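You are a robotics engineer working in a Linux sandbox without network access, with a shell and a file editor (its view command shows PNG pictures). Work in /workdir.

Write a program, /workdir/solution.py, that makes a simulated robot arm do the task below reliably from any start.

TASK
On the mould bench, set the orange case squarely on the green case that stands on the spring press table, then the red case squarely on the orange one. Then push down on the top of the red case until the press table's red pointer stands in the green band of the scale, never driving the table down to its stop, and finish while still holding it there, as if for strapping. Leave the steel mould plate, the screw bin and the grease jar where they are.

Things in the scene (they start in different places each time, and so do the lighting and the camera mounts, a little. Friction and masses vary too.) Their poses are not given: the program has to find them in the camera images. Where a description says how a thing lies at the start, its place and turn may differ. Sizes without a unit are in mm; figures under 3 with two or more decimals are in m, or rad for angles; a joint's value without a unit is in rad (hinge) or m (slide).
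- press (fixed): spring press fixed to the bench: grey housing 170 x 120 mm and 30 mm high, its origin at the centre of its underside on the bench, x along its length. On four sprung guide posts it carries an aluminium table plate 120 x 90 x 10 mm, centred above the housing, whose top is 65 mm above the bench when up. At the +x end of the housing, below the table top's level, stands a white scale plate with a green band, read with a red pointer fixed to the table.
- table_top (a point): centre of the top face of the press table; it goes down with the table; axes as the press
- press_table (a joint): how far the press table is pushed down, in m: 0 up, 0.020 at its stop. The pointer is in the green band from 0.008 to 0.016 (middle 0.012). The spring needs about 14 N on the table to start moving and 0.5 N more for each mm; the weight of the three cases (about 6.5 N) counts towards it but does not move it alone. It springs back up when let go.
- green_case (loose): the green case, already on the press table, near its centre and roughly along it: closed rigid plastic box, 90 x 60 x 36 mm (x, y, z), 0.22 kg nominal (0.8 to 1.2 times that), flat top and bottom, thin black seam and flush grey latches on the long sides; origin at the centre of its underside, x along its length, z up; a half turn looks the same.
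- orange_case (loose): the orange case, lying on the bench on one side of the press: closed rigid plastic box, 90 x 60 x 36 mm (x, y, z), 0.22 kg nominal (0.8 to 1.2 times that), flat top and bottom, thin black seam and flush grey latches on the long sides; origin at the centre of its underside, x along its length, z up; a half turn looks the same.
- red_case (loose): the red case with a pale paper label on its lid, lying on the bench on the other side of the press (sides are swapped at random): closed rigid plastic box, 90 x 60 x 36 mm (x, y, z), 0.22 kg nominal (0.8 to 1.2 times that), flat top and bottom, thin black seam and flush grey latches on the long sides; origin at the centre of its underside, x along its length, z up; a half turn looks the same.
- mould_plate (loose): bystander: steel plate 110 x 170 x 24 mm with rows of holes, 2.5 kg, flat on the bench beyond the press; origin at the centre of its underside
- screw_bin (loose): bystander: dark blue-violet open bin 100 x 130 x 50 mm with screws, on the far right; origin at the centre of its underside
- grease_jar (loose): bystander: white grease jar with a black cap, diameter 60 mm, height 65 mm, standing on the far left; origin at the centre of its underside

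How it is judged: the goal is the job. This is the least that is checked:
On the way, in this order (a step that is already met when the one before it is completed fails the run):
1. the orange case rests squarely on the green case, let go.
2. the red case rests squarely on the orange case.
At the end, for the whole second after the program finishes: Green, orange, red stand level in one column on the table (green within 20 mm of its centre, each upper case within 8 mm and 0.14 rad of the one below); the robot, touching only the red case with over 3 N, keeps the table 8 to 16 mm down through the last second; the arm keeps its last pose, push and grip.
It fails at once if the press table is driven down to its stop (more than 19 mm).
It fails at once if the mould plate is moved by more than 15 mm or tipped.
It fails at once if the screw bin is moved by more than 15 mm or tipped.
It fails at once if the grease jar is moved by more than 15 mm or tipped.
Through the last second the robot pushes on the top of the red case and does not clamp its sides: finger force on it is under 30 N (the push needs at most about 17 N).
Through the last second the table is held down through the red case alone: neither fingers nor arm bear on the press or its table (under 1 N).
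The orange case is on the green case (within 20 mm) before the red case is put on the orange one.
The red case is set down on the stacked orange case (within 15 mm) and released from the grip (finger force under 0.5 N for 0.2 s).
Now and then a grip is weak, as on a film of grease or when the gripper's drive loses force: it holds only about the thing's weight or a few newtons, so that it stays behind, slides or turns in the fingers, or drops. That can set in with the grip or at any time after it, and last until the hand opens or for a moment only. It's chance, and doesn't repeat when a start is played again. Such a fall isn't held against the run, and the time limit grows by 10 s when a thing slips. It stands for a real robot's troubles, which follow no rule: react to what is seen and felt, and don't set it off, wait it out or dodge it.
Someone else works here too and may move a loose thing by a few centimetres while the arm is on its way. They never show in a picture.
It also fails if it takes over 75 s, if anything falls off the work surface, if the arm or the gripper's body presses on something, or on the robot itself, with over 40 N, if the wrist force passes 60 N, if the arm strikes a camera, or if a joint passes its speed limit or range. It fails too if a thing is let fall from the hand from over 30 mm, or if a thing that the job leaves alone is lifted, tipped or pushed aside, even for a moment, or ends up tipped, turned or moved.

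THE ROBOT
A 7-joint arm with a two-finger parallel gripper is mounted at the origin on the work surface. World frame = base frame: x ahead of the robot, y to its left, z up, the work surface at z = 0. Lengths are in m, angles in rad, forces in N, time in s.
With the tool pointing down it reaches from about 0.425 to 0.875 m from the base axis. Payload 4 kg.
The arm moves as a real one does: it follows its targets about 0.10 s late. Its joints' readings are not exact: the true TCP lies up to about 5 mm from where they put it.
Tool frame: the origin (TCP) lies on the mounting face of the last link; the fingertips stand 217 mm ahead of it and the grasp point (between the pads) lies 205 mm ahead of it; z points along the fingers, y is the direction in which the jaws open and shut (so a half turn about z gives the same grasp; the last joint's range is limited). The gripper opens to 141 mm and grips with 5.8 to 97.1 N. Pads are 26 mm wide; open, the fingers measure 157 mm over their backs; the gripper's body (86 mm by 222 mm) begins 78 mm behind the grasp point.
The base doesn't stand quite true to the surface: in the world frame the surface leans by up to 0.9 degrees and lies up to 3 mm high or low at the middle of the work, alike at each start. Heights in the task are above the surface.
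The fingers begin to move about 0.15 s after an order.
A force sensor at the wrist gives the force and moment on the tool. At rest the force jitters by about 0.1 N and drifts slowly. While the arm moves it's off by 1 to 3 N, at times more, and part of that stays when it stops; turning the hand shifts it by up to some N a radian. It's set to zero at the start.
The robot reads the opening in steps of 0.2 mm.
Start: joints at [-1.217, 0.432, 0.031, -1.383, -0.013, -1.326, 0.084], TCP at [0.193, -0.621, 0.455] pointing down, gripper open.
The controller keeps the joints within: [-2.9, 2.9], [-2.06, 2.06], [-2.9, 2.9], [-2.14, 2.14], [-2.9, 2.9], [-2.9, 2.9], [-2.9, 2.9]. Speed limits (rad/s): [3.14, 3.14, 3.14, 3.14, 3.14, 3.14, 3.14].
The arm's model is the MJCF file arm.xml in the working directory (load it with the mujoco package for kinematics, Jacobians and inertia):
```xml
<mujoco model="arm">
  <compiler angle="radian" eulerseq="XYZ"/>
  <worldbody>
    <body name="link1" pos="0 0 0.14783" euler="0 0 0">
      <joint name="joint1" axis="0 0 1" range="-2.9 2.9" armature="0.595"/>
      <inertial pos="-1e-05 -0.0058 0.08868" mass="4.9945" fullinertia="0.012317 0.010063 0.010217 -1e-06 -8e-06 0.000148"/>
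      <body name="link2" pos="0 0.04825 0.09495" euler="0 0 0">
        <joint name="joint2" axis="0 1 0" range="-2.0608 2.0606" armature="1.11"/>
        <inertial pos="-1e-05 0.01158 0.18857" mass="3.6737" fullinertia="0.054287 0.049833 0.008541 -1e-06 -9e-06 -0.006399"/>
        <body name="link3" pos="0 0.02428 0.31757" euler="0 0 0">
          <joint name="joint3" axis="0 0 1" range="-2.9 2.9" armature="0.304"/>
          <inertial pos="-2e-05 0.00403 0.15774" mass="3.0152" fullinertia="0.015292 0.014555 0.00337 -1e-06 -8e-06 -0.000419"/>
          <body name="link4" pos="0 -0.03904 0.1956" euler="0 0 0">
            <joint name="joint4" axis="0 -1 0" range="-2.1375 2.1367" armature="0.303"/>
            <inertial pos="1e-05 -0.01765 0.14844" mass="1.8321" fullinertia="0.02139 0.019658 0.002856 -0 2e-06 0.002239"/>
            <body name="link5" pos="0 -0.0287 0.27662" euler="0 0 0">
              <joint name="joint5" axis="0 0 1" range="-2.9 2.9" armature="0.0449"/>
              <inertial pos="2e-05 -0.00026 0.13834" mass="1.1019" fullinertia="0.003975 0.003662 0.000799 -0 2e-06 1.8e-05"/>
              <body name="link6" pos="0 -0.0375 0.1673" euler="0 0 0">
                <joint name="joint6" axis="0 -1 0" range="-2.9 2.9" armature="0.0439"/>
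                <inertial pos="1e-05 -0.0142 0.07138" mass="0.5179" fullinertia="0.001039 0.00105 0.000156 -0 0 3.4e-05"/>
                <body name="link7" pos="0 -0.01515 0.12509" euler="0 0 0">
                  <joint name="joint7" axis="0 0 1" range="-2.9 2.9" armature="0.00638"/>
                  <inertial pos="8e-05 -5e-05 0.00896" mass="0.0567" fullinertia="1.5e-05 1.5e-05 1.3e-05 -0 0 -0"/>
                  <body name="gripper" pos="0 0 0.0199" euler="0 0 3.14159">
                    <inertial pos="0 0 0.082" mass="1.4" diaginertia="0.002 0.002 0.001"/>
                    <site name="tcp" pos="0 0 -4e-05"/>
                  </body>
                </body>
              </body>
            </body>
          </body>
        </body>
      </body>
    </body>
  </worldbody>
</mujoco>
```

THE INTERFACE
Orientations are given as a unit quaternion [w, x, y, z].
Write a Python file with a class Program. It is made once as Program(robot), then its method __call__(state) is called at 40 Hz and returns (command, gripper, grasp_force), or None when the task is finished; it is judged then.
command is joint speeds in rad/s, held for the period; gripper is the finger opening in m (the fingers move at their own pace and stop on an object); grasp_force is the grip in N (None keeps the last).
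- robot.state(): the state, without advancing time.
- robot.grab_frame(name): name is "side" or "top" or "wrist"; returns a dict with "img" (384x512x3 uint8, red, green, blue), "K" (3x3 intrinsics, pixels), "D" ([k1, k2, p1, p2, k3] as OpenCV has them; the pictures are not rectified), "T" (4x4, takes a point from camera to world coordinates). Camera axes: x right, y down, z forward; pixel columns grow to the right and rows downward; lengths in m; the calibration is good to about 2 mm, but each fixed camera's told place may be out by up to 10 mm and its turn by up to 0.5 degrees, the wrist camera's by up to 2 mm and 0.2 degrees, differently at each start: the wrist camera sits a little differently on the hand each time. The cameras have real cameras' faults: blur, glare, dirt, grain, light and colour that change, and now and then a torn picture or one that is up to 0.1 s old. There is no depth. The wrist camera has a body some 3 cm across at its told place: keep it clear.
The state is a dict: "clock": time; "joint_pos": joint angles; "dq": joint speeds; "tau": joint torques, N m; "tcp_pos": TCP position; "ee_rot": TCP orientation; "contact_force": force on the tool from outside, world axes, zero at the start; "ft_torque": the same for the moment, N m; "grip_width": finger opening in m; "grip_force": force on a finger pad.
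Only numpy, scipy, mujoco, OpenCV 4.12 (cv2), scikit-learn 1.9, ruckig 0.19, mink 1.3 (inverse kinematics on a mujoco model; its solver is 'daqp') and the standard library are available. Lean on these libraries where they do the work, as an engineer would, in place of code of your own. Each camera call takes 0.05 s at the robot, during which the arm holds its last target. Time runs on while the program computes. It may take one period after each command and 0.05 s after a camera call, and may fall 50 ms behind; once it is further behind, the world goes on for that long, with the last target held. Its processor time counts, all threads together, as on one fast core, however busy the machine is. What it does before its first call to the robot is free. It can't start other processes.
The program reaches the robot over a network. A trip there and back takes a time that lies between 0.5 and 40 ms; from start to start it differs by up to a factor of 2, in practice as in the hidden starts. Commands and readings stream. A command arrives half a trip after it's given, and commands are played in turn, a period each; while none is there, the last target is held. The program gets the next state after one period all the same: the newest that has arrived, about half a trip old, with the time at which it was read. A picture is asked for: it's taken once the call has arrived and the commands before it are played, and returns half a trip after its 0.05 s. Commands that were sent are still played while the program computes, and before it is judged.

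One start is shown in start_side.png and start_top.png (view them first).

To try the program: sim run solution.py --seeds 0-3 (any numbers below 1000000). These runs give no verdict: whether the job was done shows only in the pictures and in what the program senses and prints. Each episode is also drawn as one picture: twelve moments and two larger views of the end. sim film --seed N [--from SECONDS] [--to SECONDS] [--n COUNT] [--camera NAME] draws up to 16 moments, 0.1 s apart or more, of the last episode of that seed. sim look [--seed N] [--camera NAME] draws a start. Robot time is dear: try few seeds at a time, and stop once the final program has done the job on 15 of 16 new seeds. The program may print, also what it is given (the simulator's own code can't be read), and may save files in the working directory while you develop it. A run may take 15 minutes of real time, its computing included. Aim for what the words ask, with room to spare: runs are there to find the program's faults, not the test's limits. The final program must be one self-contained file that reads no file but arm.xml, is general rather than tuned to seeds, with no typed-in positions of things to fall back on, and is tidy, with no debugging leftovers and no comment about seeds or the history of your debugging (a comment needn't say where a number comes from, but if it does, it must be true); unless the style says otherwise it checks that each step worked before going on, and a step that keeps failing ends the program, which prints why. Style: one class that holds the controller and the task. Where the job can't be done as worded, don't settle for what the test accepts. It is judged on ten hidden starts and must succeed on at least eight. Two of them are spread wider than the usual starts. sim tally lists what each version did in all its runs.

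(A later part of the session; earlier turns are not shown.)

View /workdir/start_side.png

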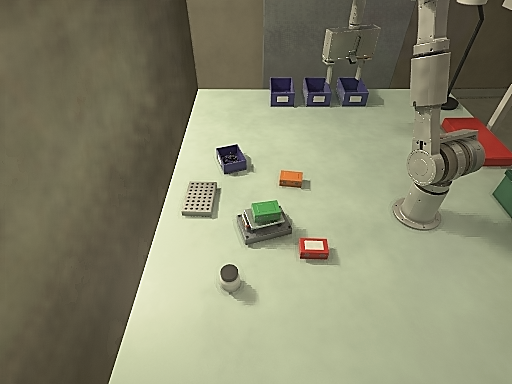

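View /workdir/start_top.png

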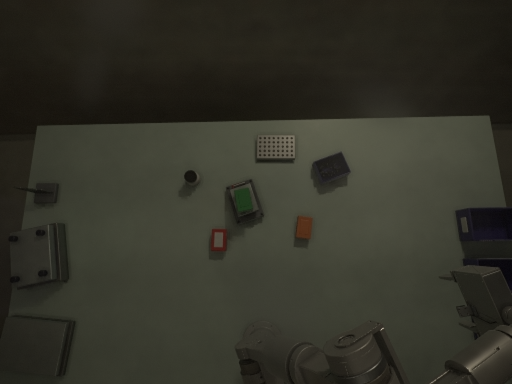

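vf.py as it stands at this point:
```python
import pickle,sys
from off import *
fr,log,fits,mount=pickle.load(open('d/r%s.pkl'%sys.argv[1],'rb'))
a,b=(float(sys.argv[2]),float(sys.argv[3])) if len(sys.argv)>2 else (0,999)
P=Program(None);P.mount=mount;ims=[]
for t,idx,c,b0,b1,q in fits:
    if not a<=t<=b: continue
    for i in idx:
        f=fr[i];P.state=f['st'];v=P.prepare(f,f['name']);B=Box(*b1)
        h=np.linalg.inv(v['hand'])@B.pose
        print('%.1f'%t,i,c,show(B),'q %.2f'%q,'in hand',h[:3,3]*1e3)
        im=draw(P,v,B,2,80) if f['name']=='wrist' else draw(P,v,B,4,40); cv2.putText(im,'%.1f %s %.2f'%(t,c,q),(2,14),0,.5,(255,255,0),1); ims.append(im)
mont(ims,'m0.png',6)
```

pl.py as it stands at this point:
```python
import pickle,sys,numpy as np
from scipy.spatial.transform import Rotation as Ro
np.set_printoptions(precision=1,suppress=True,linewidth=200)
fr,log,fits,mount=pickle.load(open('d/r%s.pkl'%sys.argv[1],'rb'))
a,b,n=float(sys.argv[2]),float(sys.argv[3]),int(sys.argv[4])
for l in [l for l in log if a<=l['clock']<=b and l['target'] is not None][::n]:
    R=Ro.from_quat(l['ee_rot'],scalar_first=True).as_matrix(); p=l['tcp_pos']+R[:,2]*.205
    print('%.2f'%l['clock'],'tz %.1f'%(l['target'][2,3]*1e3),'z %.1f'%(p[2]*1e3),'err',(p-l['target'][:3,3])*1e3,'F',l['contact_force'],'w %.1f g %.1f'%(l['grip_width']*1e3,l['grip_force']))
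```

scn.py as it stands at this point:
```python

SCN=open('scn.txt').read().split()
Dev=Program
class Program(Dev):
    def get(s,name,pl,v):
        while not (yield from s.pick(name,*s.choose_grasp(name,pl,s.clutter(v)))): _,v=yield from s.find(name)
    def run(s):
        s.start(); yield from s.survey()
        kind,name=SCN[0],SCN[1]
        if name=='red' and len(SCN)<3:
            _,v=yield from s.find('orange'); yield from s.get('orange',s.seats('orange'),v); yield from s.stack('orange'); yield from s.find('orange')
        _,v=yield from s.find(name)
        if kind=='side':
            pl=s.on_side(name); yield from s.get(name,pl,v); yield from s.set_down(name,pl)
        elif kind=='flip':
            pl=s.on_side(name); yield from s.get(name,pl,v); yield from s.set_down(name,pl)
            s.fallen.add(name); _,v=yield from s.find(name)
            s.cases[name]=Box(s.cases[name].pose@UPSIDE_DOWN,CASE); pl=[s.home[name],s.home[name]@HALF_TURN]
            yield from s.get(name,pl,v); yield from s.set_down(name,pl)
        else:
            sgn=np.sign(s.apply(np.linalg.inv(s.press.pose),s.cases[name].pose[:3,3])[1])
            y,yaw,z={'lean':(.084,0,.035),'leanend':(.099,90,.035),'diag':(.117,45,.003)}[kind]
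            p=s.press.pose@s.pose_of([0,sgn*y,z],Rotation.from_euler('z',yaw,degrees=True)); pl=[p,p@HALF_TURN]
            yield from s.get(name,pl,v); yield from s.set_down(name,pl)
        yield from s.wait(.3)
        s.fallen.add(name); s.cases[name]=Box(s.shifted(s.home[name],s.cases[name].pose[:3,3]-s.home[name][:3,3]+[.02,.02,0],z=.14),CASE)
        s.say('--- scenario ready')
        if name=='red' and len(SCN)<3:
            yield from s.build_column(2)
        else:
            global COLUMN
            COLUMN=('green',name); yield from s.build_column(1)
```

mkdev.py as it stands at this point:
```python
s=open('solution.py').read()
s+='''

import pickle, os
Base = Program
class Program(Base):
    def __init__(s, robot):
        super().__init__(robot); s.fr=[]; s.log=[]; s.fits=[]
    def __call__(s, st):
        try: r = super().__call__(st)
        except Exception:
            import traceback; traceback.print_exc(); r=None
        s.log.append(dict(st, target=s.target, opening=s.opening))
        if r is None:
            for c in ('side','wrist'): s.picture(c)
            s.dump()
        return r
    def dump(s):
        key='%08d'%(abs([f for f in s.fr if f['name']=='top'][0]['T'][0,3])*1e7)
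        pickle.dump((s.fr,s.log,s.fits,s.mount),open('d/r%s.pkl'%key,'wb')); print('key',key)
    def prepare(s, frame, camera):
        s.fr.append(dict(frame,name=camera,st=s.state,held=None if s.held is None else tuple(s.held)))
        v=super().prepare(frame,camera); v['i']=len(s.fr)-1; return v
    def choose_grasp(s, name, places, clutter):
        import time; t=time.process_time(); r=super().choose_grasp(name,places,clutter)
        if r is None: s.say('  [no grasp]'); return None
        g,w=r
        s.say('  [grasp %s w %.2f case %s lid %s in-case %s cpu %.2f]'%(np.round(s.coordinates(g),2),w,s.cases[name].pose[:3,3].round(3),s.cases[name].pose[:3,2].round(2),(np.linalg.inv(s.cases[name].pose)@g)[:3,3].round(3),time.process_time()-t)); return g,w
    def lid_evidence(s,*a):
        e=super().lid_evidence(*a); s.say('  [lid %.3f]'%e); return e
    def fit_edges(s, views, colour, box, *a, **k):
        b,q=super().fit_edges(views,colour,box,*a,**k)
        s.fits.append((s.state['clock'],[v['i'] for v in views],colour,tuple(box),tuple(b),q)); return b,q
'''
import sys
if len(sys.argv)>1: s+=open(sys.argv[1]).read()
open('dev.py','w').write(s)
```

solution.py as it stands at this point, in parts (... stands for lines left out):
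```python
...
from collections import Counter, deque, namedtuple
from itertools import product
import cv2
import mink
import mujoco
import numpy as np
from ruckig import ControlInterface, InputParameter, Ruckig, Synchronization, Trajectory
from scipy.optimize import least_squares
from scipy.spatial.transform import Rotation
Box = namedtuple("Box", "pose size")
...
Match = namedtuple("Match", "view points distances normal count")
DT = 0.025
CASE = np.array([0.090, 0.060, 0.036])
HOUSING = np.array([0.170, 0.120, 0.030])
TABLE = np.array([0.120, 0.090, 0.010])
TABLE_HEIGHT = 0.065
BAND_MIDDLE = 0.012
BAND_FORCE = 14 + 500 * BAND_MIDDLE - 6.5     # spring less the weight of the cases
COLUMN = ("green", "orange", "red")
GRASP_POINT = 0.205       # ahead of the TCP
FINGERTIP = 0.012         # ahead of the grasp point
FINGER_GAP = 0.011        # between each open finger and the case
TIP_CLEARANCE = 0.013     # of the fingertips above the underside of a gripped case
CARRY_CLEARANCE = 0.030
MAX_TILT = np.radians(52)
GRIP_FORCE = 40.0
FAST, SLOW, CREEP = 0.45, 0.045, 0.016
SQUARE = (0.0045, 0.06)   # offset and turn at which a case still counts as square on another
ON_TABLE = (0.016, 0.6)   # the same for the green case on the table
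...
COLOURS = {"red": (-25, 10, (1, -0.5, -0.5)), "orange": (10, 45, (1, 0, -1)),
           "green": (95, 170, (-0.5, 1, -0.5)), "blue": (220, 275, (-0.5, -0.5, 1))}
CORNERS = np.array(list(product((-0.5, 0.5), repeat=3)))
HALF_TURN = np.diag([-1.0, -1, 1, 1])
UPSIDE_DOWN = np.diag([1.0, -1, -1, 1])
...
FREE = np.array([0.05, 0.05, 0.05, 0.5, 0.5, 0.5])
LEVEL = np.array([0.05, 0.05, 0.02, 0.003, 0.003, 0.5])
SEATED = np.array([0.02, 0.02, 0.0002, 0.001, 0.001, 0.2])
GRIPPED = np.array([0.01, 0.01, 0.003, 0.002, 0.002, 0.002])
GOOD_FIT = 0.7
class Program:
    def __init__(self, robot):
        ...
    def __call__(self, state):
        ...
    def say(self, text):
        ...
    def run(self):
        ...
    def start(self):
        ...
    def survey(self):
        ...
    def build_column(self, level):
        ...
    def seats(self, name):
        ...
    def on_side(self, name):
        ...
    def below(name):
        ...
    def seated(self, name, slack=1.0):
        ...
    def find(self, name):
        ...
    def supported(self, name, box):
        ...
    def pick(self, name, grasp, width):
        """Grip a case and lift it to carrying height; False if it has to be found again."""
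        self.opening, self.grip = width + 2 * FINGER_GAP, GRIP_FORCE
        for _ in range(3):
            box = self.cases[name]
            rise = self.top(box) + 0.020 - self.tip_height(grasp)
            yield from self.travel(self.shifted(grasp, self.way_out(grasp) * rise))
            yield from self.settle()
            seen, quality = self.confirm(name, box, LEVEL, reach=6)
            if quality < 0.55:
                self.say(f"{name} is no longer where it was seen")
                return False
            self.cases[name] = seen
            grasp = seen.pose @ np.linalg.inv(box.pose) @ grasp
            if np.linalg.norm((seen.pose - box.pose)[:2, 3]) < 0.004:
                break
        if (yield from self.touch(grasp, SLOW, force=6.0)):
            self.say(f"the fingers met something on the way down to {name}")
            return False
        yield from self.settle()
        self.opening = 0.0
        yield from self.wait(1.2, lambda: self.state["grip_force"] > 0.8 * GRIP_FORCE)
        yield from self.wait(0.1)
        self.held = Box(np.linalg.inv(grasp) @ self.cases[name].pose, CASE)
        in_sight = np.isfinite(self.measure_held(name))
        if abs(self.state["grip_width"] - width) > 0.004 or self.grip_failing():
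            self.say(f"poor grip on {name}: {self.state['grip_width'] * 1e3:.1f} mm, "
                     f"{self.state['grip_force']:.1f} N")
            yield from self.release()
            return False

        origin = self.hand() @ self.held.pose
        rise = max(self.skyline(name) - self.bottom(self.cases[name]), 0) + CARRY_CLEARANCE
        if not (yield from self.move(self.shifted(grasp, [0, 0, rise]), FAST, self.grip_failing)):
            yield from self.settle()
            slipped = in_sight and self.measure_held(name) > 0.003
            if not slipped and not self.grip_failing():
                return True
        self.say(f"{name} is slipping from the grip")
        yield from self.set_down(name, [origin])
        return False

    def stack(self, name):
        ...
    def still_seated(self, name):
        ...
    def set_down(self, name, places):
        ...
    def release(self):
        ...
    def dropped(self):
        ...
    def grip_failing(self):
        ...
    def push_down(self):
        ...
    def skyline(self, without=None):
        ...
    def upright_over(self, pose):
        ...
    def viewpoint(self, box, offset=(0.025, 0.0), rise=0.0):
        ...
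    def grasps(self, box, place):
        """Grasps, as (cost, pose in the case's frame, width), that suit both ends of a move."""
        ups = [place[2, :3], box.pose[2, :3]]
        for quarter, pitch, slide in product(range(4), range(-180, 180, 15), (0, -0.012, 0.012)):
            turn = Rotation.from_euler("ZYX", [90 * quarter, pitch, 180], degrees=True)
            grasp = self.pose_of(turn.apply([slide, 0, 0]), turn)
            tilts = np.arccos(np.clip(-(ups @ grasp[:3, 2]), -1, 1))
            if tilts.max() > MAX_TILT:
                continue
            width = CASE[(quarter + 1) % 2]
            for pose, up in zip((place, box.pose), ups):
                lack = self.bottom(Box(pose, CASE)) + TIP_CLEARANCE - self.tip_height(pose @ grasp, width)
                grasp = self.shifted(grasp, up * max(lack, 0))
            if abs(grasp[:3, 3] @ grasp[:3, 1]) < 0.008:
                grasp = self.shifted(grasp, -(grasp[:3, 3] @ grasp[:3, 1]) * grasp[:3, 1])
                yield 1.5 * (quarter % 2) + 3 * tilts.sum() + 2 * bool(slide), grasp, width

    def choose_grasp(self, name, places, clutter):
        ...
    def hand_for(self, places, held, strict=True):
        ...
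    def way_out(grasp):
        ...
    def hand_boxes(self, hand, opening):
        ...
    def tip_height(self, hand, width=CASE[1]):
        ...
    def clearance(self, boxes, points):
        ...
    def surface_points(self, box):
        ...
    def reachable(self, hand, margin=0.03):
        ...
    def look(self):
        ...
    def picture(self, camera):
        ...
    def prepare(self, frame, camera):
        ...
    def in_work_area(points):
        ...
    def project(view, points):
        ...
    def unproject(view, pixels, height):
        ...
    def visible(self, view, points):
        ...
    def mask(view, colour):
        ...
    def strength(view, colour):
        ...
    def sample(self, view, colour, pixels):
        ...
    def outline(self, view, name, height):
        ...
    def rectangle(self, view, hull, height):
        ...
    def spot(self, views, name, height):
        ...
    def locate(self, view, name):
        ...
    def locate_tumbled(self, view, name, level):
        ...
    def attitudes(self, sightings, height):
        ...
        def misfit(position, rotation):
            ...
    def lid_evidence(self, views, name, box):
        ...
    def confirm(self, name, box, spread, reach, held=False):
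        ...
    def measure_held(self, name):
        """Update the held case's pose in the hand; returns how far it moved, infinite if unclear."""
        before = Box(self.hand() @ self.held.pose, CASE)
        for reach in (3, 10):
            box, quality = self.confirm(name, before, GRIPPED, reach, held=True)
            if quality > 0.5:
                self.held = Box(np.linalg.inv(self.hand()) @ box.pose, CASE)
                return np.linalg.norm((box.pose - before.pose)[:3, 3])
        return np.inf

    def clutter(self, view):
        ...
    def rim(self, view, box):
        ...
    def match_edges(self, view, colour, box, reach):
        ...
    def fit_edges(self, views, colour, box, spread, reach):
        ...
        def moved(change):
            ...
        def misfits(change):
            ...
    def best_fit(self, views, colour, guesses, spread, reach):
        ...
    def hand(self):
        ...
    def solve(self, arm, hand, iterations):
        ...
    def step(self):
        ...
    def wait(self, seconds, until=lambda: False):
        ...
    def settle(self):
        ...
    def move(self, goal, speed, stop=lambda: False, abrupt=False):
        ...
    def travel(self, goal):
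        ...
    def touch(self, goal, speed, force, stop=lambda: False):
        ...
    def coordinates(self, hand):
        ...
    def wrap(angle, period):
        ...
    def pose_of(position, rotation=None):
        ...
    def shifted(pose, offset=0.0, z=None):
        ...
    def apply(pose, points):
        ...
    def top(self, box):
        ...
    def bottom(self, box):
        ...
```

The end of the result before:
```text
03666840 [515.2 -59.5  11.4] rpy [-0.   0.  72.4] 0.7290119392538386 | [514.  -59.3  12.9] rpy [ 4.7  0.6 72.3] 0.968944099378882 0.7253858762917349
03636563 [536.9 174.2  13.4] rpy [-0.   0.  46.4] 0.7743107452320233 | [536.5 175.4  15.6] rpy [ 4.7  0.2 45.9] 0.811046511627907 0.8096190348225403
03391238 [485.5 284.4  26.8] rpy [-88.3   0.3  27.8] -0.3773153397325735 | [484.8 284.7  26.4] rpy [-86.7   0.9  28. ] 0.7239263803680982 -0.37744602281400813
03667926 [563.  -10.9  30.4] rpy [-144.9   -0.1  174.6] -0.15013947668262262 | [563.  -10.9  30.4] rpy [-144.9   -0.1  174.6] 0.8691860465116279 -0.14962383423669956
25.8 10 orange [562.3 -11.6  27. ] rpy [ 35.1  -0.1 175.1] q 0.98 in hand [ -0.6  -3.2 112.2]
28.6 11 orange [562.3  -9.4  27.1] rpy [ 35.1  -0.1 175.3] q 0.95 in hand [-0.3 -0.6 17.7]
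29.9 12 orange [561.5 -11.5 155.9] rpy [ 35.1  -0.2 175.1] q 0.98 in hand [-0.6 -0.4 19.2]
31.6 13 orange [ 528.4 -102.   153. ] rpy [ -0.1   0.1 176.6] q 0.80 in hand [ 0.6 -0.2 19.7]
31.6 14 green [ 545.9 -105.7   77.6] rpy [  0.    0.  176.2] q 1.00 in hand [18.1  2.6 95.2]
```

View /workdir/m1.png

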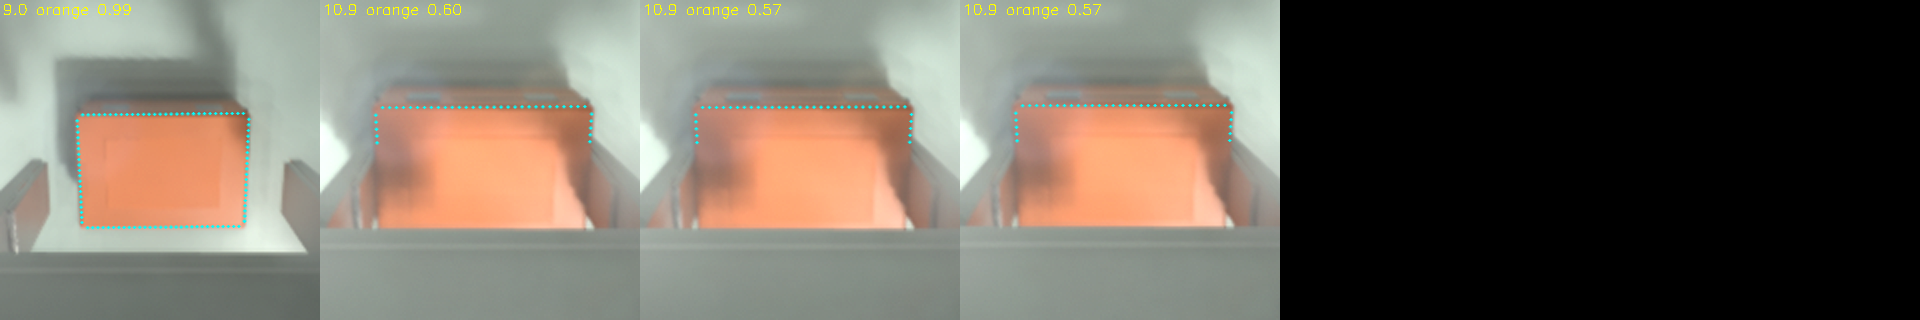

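```bash
cd /workdir; python - <<'E'
s=open('solution.py').read()
def rep(a,b):
    global s
    assert s.count(a)==1,(a,s.count(a)); s=s.replace(a,b)
rep("in_sight = np.isfinite(self.measure_held(name))","in_sight = self.measure_held(name)[1] > GOOD_FIT")
rep("self.measure_held(name) > 0.003","self.measure_held(name)[0] > 0.003")
rep("returns how far it moved, infinite if unclear.","returns how far it moved and the fit's quality.")
rep("return np.linalg.norm((box.pose - before.pose)[:3, 3])\n        return np.inf","return np.linalg.norm((box.pose - before.pose)[:3, 3]), quality\n        return np.inf, 0.0")
rep("3 * tilts.sum() + 2 * bool(slide), grasp","3 * tilts.sum() + 250 * np.linalg.norm(grasp[:3, 3]), grasp")
open('solution.py','w').write(s)
s=open('scn.py').read()
s=s.replace("        if kind=='side':","""        if kind=='look':
            s.fallen.add(name); yield from s.find(name); return
        if kind=='side':""")
open('scn.py','w').write(s)
E
python mkdev.py scn.py; echo look orange > scn.txt; sim run dev.py --seeds 21-24 | grep -v key;  echo flip orange > scn.txt; sim run dev.py --seeds 15;  echo leanend red > scn.txt; sim run dev.py --seeds 19; echo lean red > scn.txt; sim run dev.py --seeds 25
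```

```text
seed 21: ran (10.42 s, 0.42 s of it while the program computed)
  peaks (forces smoothed over 0.04 s; joint_speed as a share of its limit): {'wrist_N': 3.37, 'joint_speed': 0.55}
  printed:
      8.9 s    [lid 0.057]
seed 22: ran (11.63 s, 0.4 s of it while the program computed)
  peaks (forces smoothed over 0.04 s; joint_speed as a share of its limit): {'wrist_N': 4.25, 'joint_speed': 0.46}
  printed:
     10.2 s    [lid 0.029]
seed 23: ran (11.86 s, 0.42 s of it while the program computed)
  peaks (forces smoothed over 0.04 s; joint_speed as a share of its limit): {'wrist_N': 4.46, 'joint_speed': 0.35}; upsets: ['orange_case was moved 27 mm at 5.2 s']
  printed:
     10.4 s    [lid -0.088]
seed 24: ran (12.76 s, 0.47 s of it while the program computed)
  peaks (forces smoothed over 0.04 s; joint_speed as a share of its limit): {'wrist_N': 4.29, 'joint_speed': 0.57}; upsets: ['orange_case was moved 35 mm at 0.9 s']
  printed:
     11.3 s    [lid 0.085]
seed 21 drawn, picture: /workdir/pics/film_43_21.png
seed 22 drawn, picture: /workdir/pics/film_43_22.png
seed 23 drawn, picture: /workdir/pics/film_43_23.png
seed 24 drawn, picture: /workdir/pics/film_43_24.png
4 run
seed 15: stopped at 75.00 s: out of time (75.0 s, 0.77 s of it while the program computed)
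  peaks (forces smoothed over 0.04 s; joint_speed as a share of its limit): {'wrist_N': 5.23, 'joint_speed': 0.61}
  printed:
      6.3 s    [grasp [0.55 0.64 0.03 0.78 0.79 0.  ] w 0.09 case [0.442 0.33  0.014] lid [ 0. -0.  1.] in-case [-0.    -0.001  0.013] cpu 0.02]
     12.5 s  orange is slipping from the grip
     18.9 s    [grasp [0.55 0.64 0.03 0.79 0.79 0.  ] w 0.09 case [0.439 0.324 0.014] lid [ 0. -0.  1.] in-case [-0.    -0.001  0.013] cpu 0.02]
     25.2 s  orange is slipping from the grip
     31.6 s    [grasp [0.54 0.64 0.03 0.8  0.79 0.  ] w 0.09 case [0.436 0.321 0.014] lid [ 0. -0.  1.] in-case [ 0.    -0.001  0.013] cpu 0.02]
     37.9 s  orange is slipping from the grip
     44.3 s    [grasp [0.54 0.63 0.03 0.8  0.79 0.  ] w 0.09 case [0.433 0.317 0.014] lid [ 0. -0.  1.] in-case [ 0.    -0.001  0.013] cpu 0.02]
     50.6 s  orange is slipping from the grip
     57.0 s    [grasp [0.53 0.63 0.03 0.8  0.79 0.  ] w 0.09 case [0.43  0.314 0.014] lid [ 0. -0.  1.] in-case [-0.    -0.001  0.013] cpu 0.02]
     63.2 s  orange is slipping from the grip
     69.5 s    [grasp [0.53 0.63 0.03 0.81 0.79 0.  ] w 0.09 case [0.427 0.31  0.014] lid [ 0. -0.  1.] in-case [-0.    -0.001  0.013] cpu 0.02]
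seed 15 drawn, picture: /workdir/pics/film_44_15.png
1 run
seed 19: stopped at 75.00 s: out of time (75.0 s, 0.74 s of it while the program computed)
  peaks (forces smoothed over 0.04 s; joint_speed as a share of its limit): {'wrist_N': 14.69, 'joint_speed': 0.59}
  printed:
      6.2 s    [grasp [ 0.64  0.55  0.02 -0.33  0.    0.  ] w 0.06 case [0.543 0.33  0.011] lid [ 0. -0.  1.] in-case [0.    0.    0.007] cpu 0.04]
     12.8 s  green is on its seat: 3.3 mm, 0.009 rad
     19.8 s    [grasp [ 0.63 -0.51  0.02  1.49  0.    0.  ] w 0.06 case [ 0.553 -0.307  0.011] lid [ 0. -0.  1.] in-case [0.    0.    0.007] cpu 0.04]
     30.2 s  --- scenario ready
     35.6 s    [lid 0.637]
     35.6 s    [grasp [ 0.52 -0.12  0.02  1.38  0.   -0.  ] w 0.06 case [ 0.516 -0.061  0.011] lid [0. 0. 1.] in-case [ 0.    -0.     0.007] cpu 0.04]
     41.6 s  red is slipping from the grip
     47.3 s    [grasp [ 0.52 -0.12  0.02  1.38  0.    0.  ] w 0.06 case [ 0.513 -0.062  0.012] lid [0. 0. 1.] in-case [ 0.    -0.     0.007] cpu 0.04]
     52.6 s  red is slipping from the grip
     58.3 s    [grasp [ 0.51 -0.12  0.02  1.39  0.    0.  ] w 0.06 case [ 0.511 -0.063  0.012] lid [0. 0. 1.] in-case [0.    0.    0.007] cpu 0.05]
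     63.6 s  red is slipping from the grip
     69.4 s    [grasp [ 0.51 -0.12  0.02  1.39  0.    0.  ] w 0.06 case [ 0.509 -0.064  0.013] lid [0. 0. 1.] in-case [0.    0.    0.007] cpu 0.04]
     74.7 s  red is slipping from the grip
seed 19 drawn, picture: /workdir/pics/film_45_19.png
1 run
seed 25: ran (51.32 s, 0.66 s of it while the program computed)
  peaks (forces smoothed over 0.04 s; joint_speed as a share of its limit): {'wrist_N': 5.35, 'joint_speed': 0.58}
  printed:
      6.3 s    [grasp [ 0.64 -0.53  0.02 -1.03 -0.   -0.  ] w 0.06 case [ 0.553 -0.322  0.01 ] lid [0. 0. 1.] in-case [-0.     0.     0.007] cpu 0.05]
     12.8 s  green is on its seat: 6.7 mm, 0.063 rad
     19.4 s    [grasp [0.59 0.52 0.02 0.35 0.   0.  ] w 0.09 case [0.51  0.29  0.013] lid [0. 0. 1.] in-case [-0.     0.     0.007] cpu 0.07]
     31.7 s  --- scenario ready
     37.2 s    [lid 0.599]
     37.2 s    [grasp [ 0.59 -0.16  0.02 -1.51 -0.    0.  ] w 0.09 case [ 0.585 -0.095  0.013] lid [-0.  0.  1.] in-case [0.    0.    0.007] cpu 0.07]
     44.3 s  orange is on its seat: 2.8 mm, 0.003 rad
     49.8 s  red is on its seat: 3.0 mm, 0.001 rad
    key 03375286
seed 25 drawn, picture: /workdir/pics/film_46_25.png
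1 run
```

```bash
cd /workdir; python - <<'E'
s=open('mkdev.py').read()
s=s.replace("        if r is None:\n            for","        if st['clock']>73: r=None\n        if r is None:\n            for")
open('mkdev.py','w').write(s)
s=open('scn.py').read()
s=s.replace("    def run(s):","""    def say(s,t):
        super().say(t)
        if 'slipping' in t and 'stop' in SCN: raise RuntimeError('test ends')
    def run(s):""").replace("len(SCN)<3","True")
open('scn.py','w').write(s)
E
python mkdev.py scn.py; echo flip orange stop > scn.txt; sim run dev.py --seeds 15;  echo leanend red stop > scn.txt; sim run dev.py --seeds 19; python vf.py 03407811 8 14; cp m0.png m1.png; python vf.py 03666840 36 43; python pl.py 03407811 10 13 5
```

View /workdir/m1.png

View /workdir/m0.png

```text
seed 15: ran (14.05 s, 0.49 s of it while the program computed)
  peaks (forces smoothed over 0.04 s; joint_speed as a share of its limit): {'wrist_N': 4.59, 'joint_speed': 0.59}
  printed:
      6.3 s    [grasp [0.55 0.64 0.03 0.78 0.79 0.  ] w 0.09 case [0.442 0.33  0.014] lid [ 0. -0.  1.] in-case [-0.    -0.001  0.013] cpu 0.02]
     12.6 s  orange is slipping from the grip
     12.6 s  giving up: test ends
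    key 03407811
seed 15 drawn, picture: /workdir/pics/film_47_15.png
1 run
seed 19: ran (11.24 s, 0.48 s of it while the program computed)
  peaks (forces smoothed over 0.04 s; joint_speed as a share of its limit): {'wrist_N': 4.48, 'joint_speed': 0.29}
  printed:
      6.3 s    [grasp [ 0.64  0.55  0.02 -0.33  0.    0.  ] w 0.06 case [0.543 0.33  0.01 ] lid [ 0. -0.  1.] in-case [0.    0.    0.007] cpu 0.05]
      9.8 s  orange is slipping from the grip
      9.8 s  giving up: test ends
    key 03666840
seed 19 drawn, picture: /workdir/pics/film_48_19.png
1 run
8.6 4 orange [437.9 320.8  12.1] rpy [ -0.1   0.  172. ] q 0.99 in hand [33.3 -2.5 47.9]
9.4 5 orange [438.  321.4  12.2] rpy [ -0.2   0.  172.3] q 0.98 in hand [39.1  0.2 39.3]
11.2 6 orange [435.6 319.9  13. ] rpy [ -0.8  -0.1 172.4] q 0.80 in hand [ 6.5 -2.2 10.1]
12.6 7 orange [436.2 324.3 147.6] rpy [ -0.8  -0.  172.4] q 0.98 in hand [ 7.4 -1.7  4.9]
10.00 tz 46.1 z 53.0 err [ 0.5 -0.1  6.9] F [-0.9 -1.   0.6] w 112.0 g 0.0
10.12 tz 40.5 z 46.7 err [ 0.5 -0.4  6.2] F [-1.7 -1.6  0.8] w 112.0 g 0.0
10.25 tz 34.9 z 40.7 err [ 0.5 -0.7  5.8] F [-1.6 -1.7  1.3] w 112.0 g 0.0
10.38 tz 29.3 z 34.9 err [ 0.4 -0.6  5.7] F [-1.4 -1.3  0.9] w 112.0 g 0.0
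10.50 tz 25.0 z 29.2 err [ 0.3 -0.4  4.2] F [-1.3 -1.4  0.9] w 112.0 g 0.0
10.62 tz 24.9 z 25.1 err [-0.1 -0.1  0.2] F [-1.5 -1.6  0.1] w 112.0 g 0.0
10.75 tz 24.9 z 24.8 err [-0.2  0.  -0.1] F [-1.2 -1.5  0.6] w 112.0 g 0.0
10.88 tz 24.9 z 24.8 err [-0.2  0.1 -0.1] F [-1.4 -1.5  0.7] w 112.0 g 0.0
11.00 tz 24.9 z 24.8 err [-0.2  0.1 -0.1] F [-1.3 -1.5  0.8] w 104.3 g 0.0
11.12 tz 24.9 z 24.8 err [ 0.   0.  -0.1] F [-1.9 -1.3  0.9] w 89.8 g 40.0
11.32 tz 25.1 z 24.8 err [ 0.1  0.1 -0.3] F [-1.2 -1.6  1. ] w 89.8 g 40.0
11.44 tz 33.7 z 24.8 err [ 0.1  0.1 -8.8] F [-1.4 -1.6  0.9] w 89.8 g 40.0
11.57 tz 61.6 z 30.0 err [ -0.7  -0.6 -31.6] F [-1.  -0.8 -3.7] w 89.8 g 40.0
11.69 tz 102.6 z 58.6 err [ -1.5  -1.8 -43.9] F [-0.9 -1.9 -2.3] w 89.8 g 40.0
11.82 tz 138.1 z 99.1 err [ -1.3  -1.  -39.1] F [-1.  -1.7 -0.5] w 89.8 g 40.0
11.94 tz 154.9 z 134.5 err [ -0.9  -0.5 -20.4] F [-1.7 -1.7  0.4] w 89.8 g 40.0
12.07 tz 156.8 z 151.9 err [-0.8 -0.2 -4.9] F [-1.7 -1.1  0.3] w 89.8 g 40.0
12.19 tz 156.8 z 154.9 err [-0.9 -0.2 -1.9] F [-1.2 -1.6 -1.1] w 89.8 g 40.0
12.32 tz 156.8 z 155.3 err [-0.8 -0.1 -1.5] F [-1.5 -1.5 -1.1] w 89.8 g 40.0
12.44 tz 156.8 z 155.9 err [-0.5  0.1 -0.9] F [-1.3 -1.3 -1.1] w 89.8 g 40.0
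12.57 tz 156.8 z 156.3 err [-0.4  0.2 -0.5] F [-1.2 -1.5 -1.2] w 89.8 g 40.0
Traceback (most recent call last):
  File "/workdir/vf.py", line 13, in <module>
    mont(ims,'m0.png',6)
    ~~~~^^^^^^^^^^^^^^^^
  File "/workdir/mont.py", line 5, in mont
    cv2.imwrite(out,np.vstack([np.hstack(ims[i:i+n]) for i in range(0,len(ims),n)])[...,::-1])
                    ~~~~~~~~~^^^^^^^^^^^^^^^^^^^^^^^^^^^^^^^^^^^^^^^^^^^^^^^^^^^^^^
ValueError: need at least one array to concatenate
```

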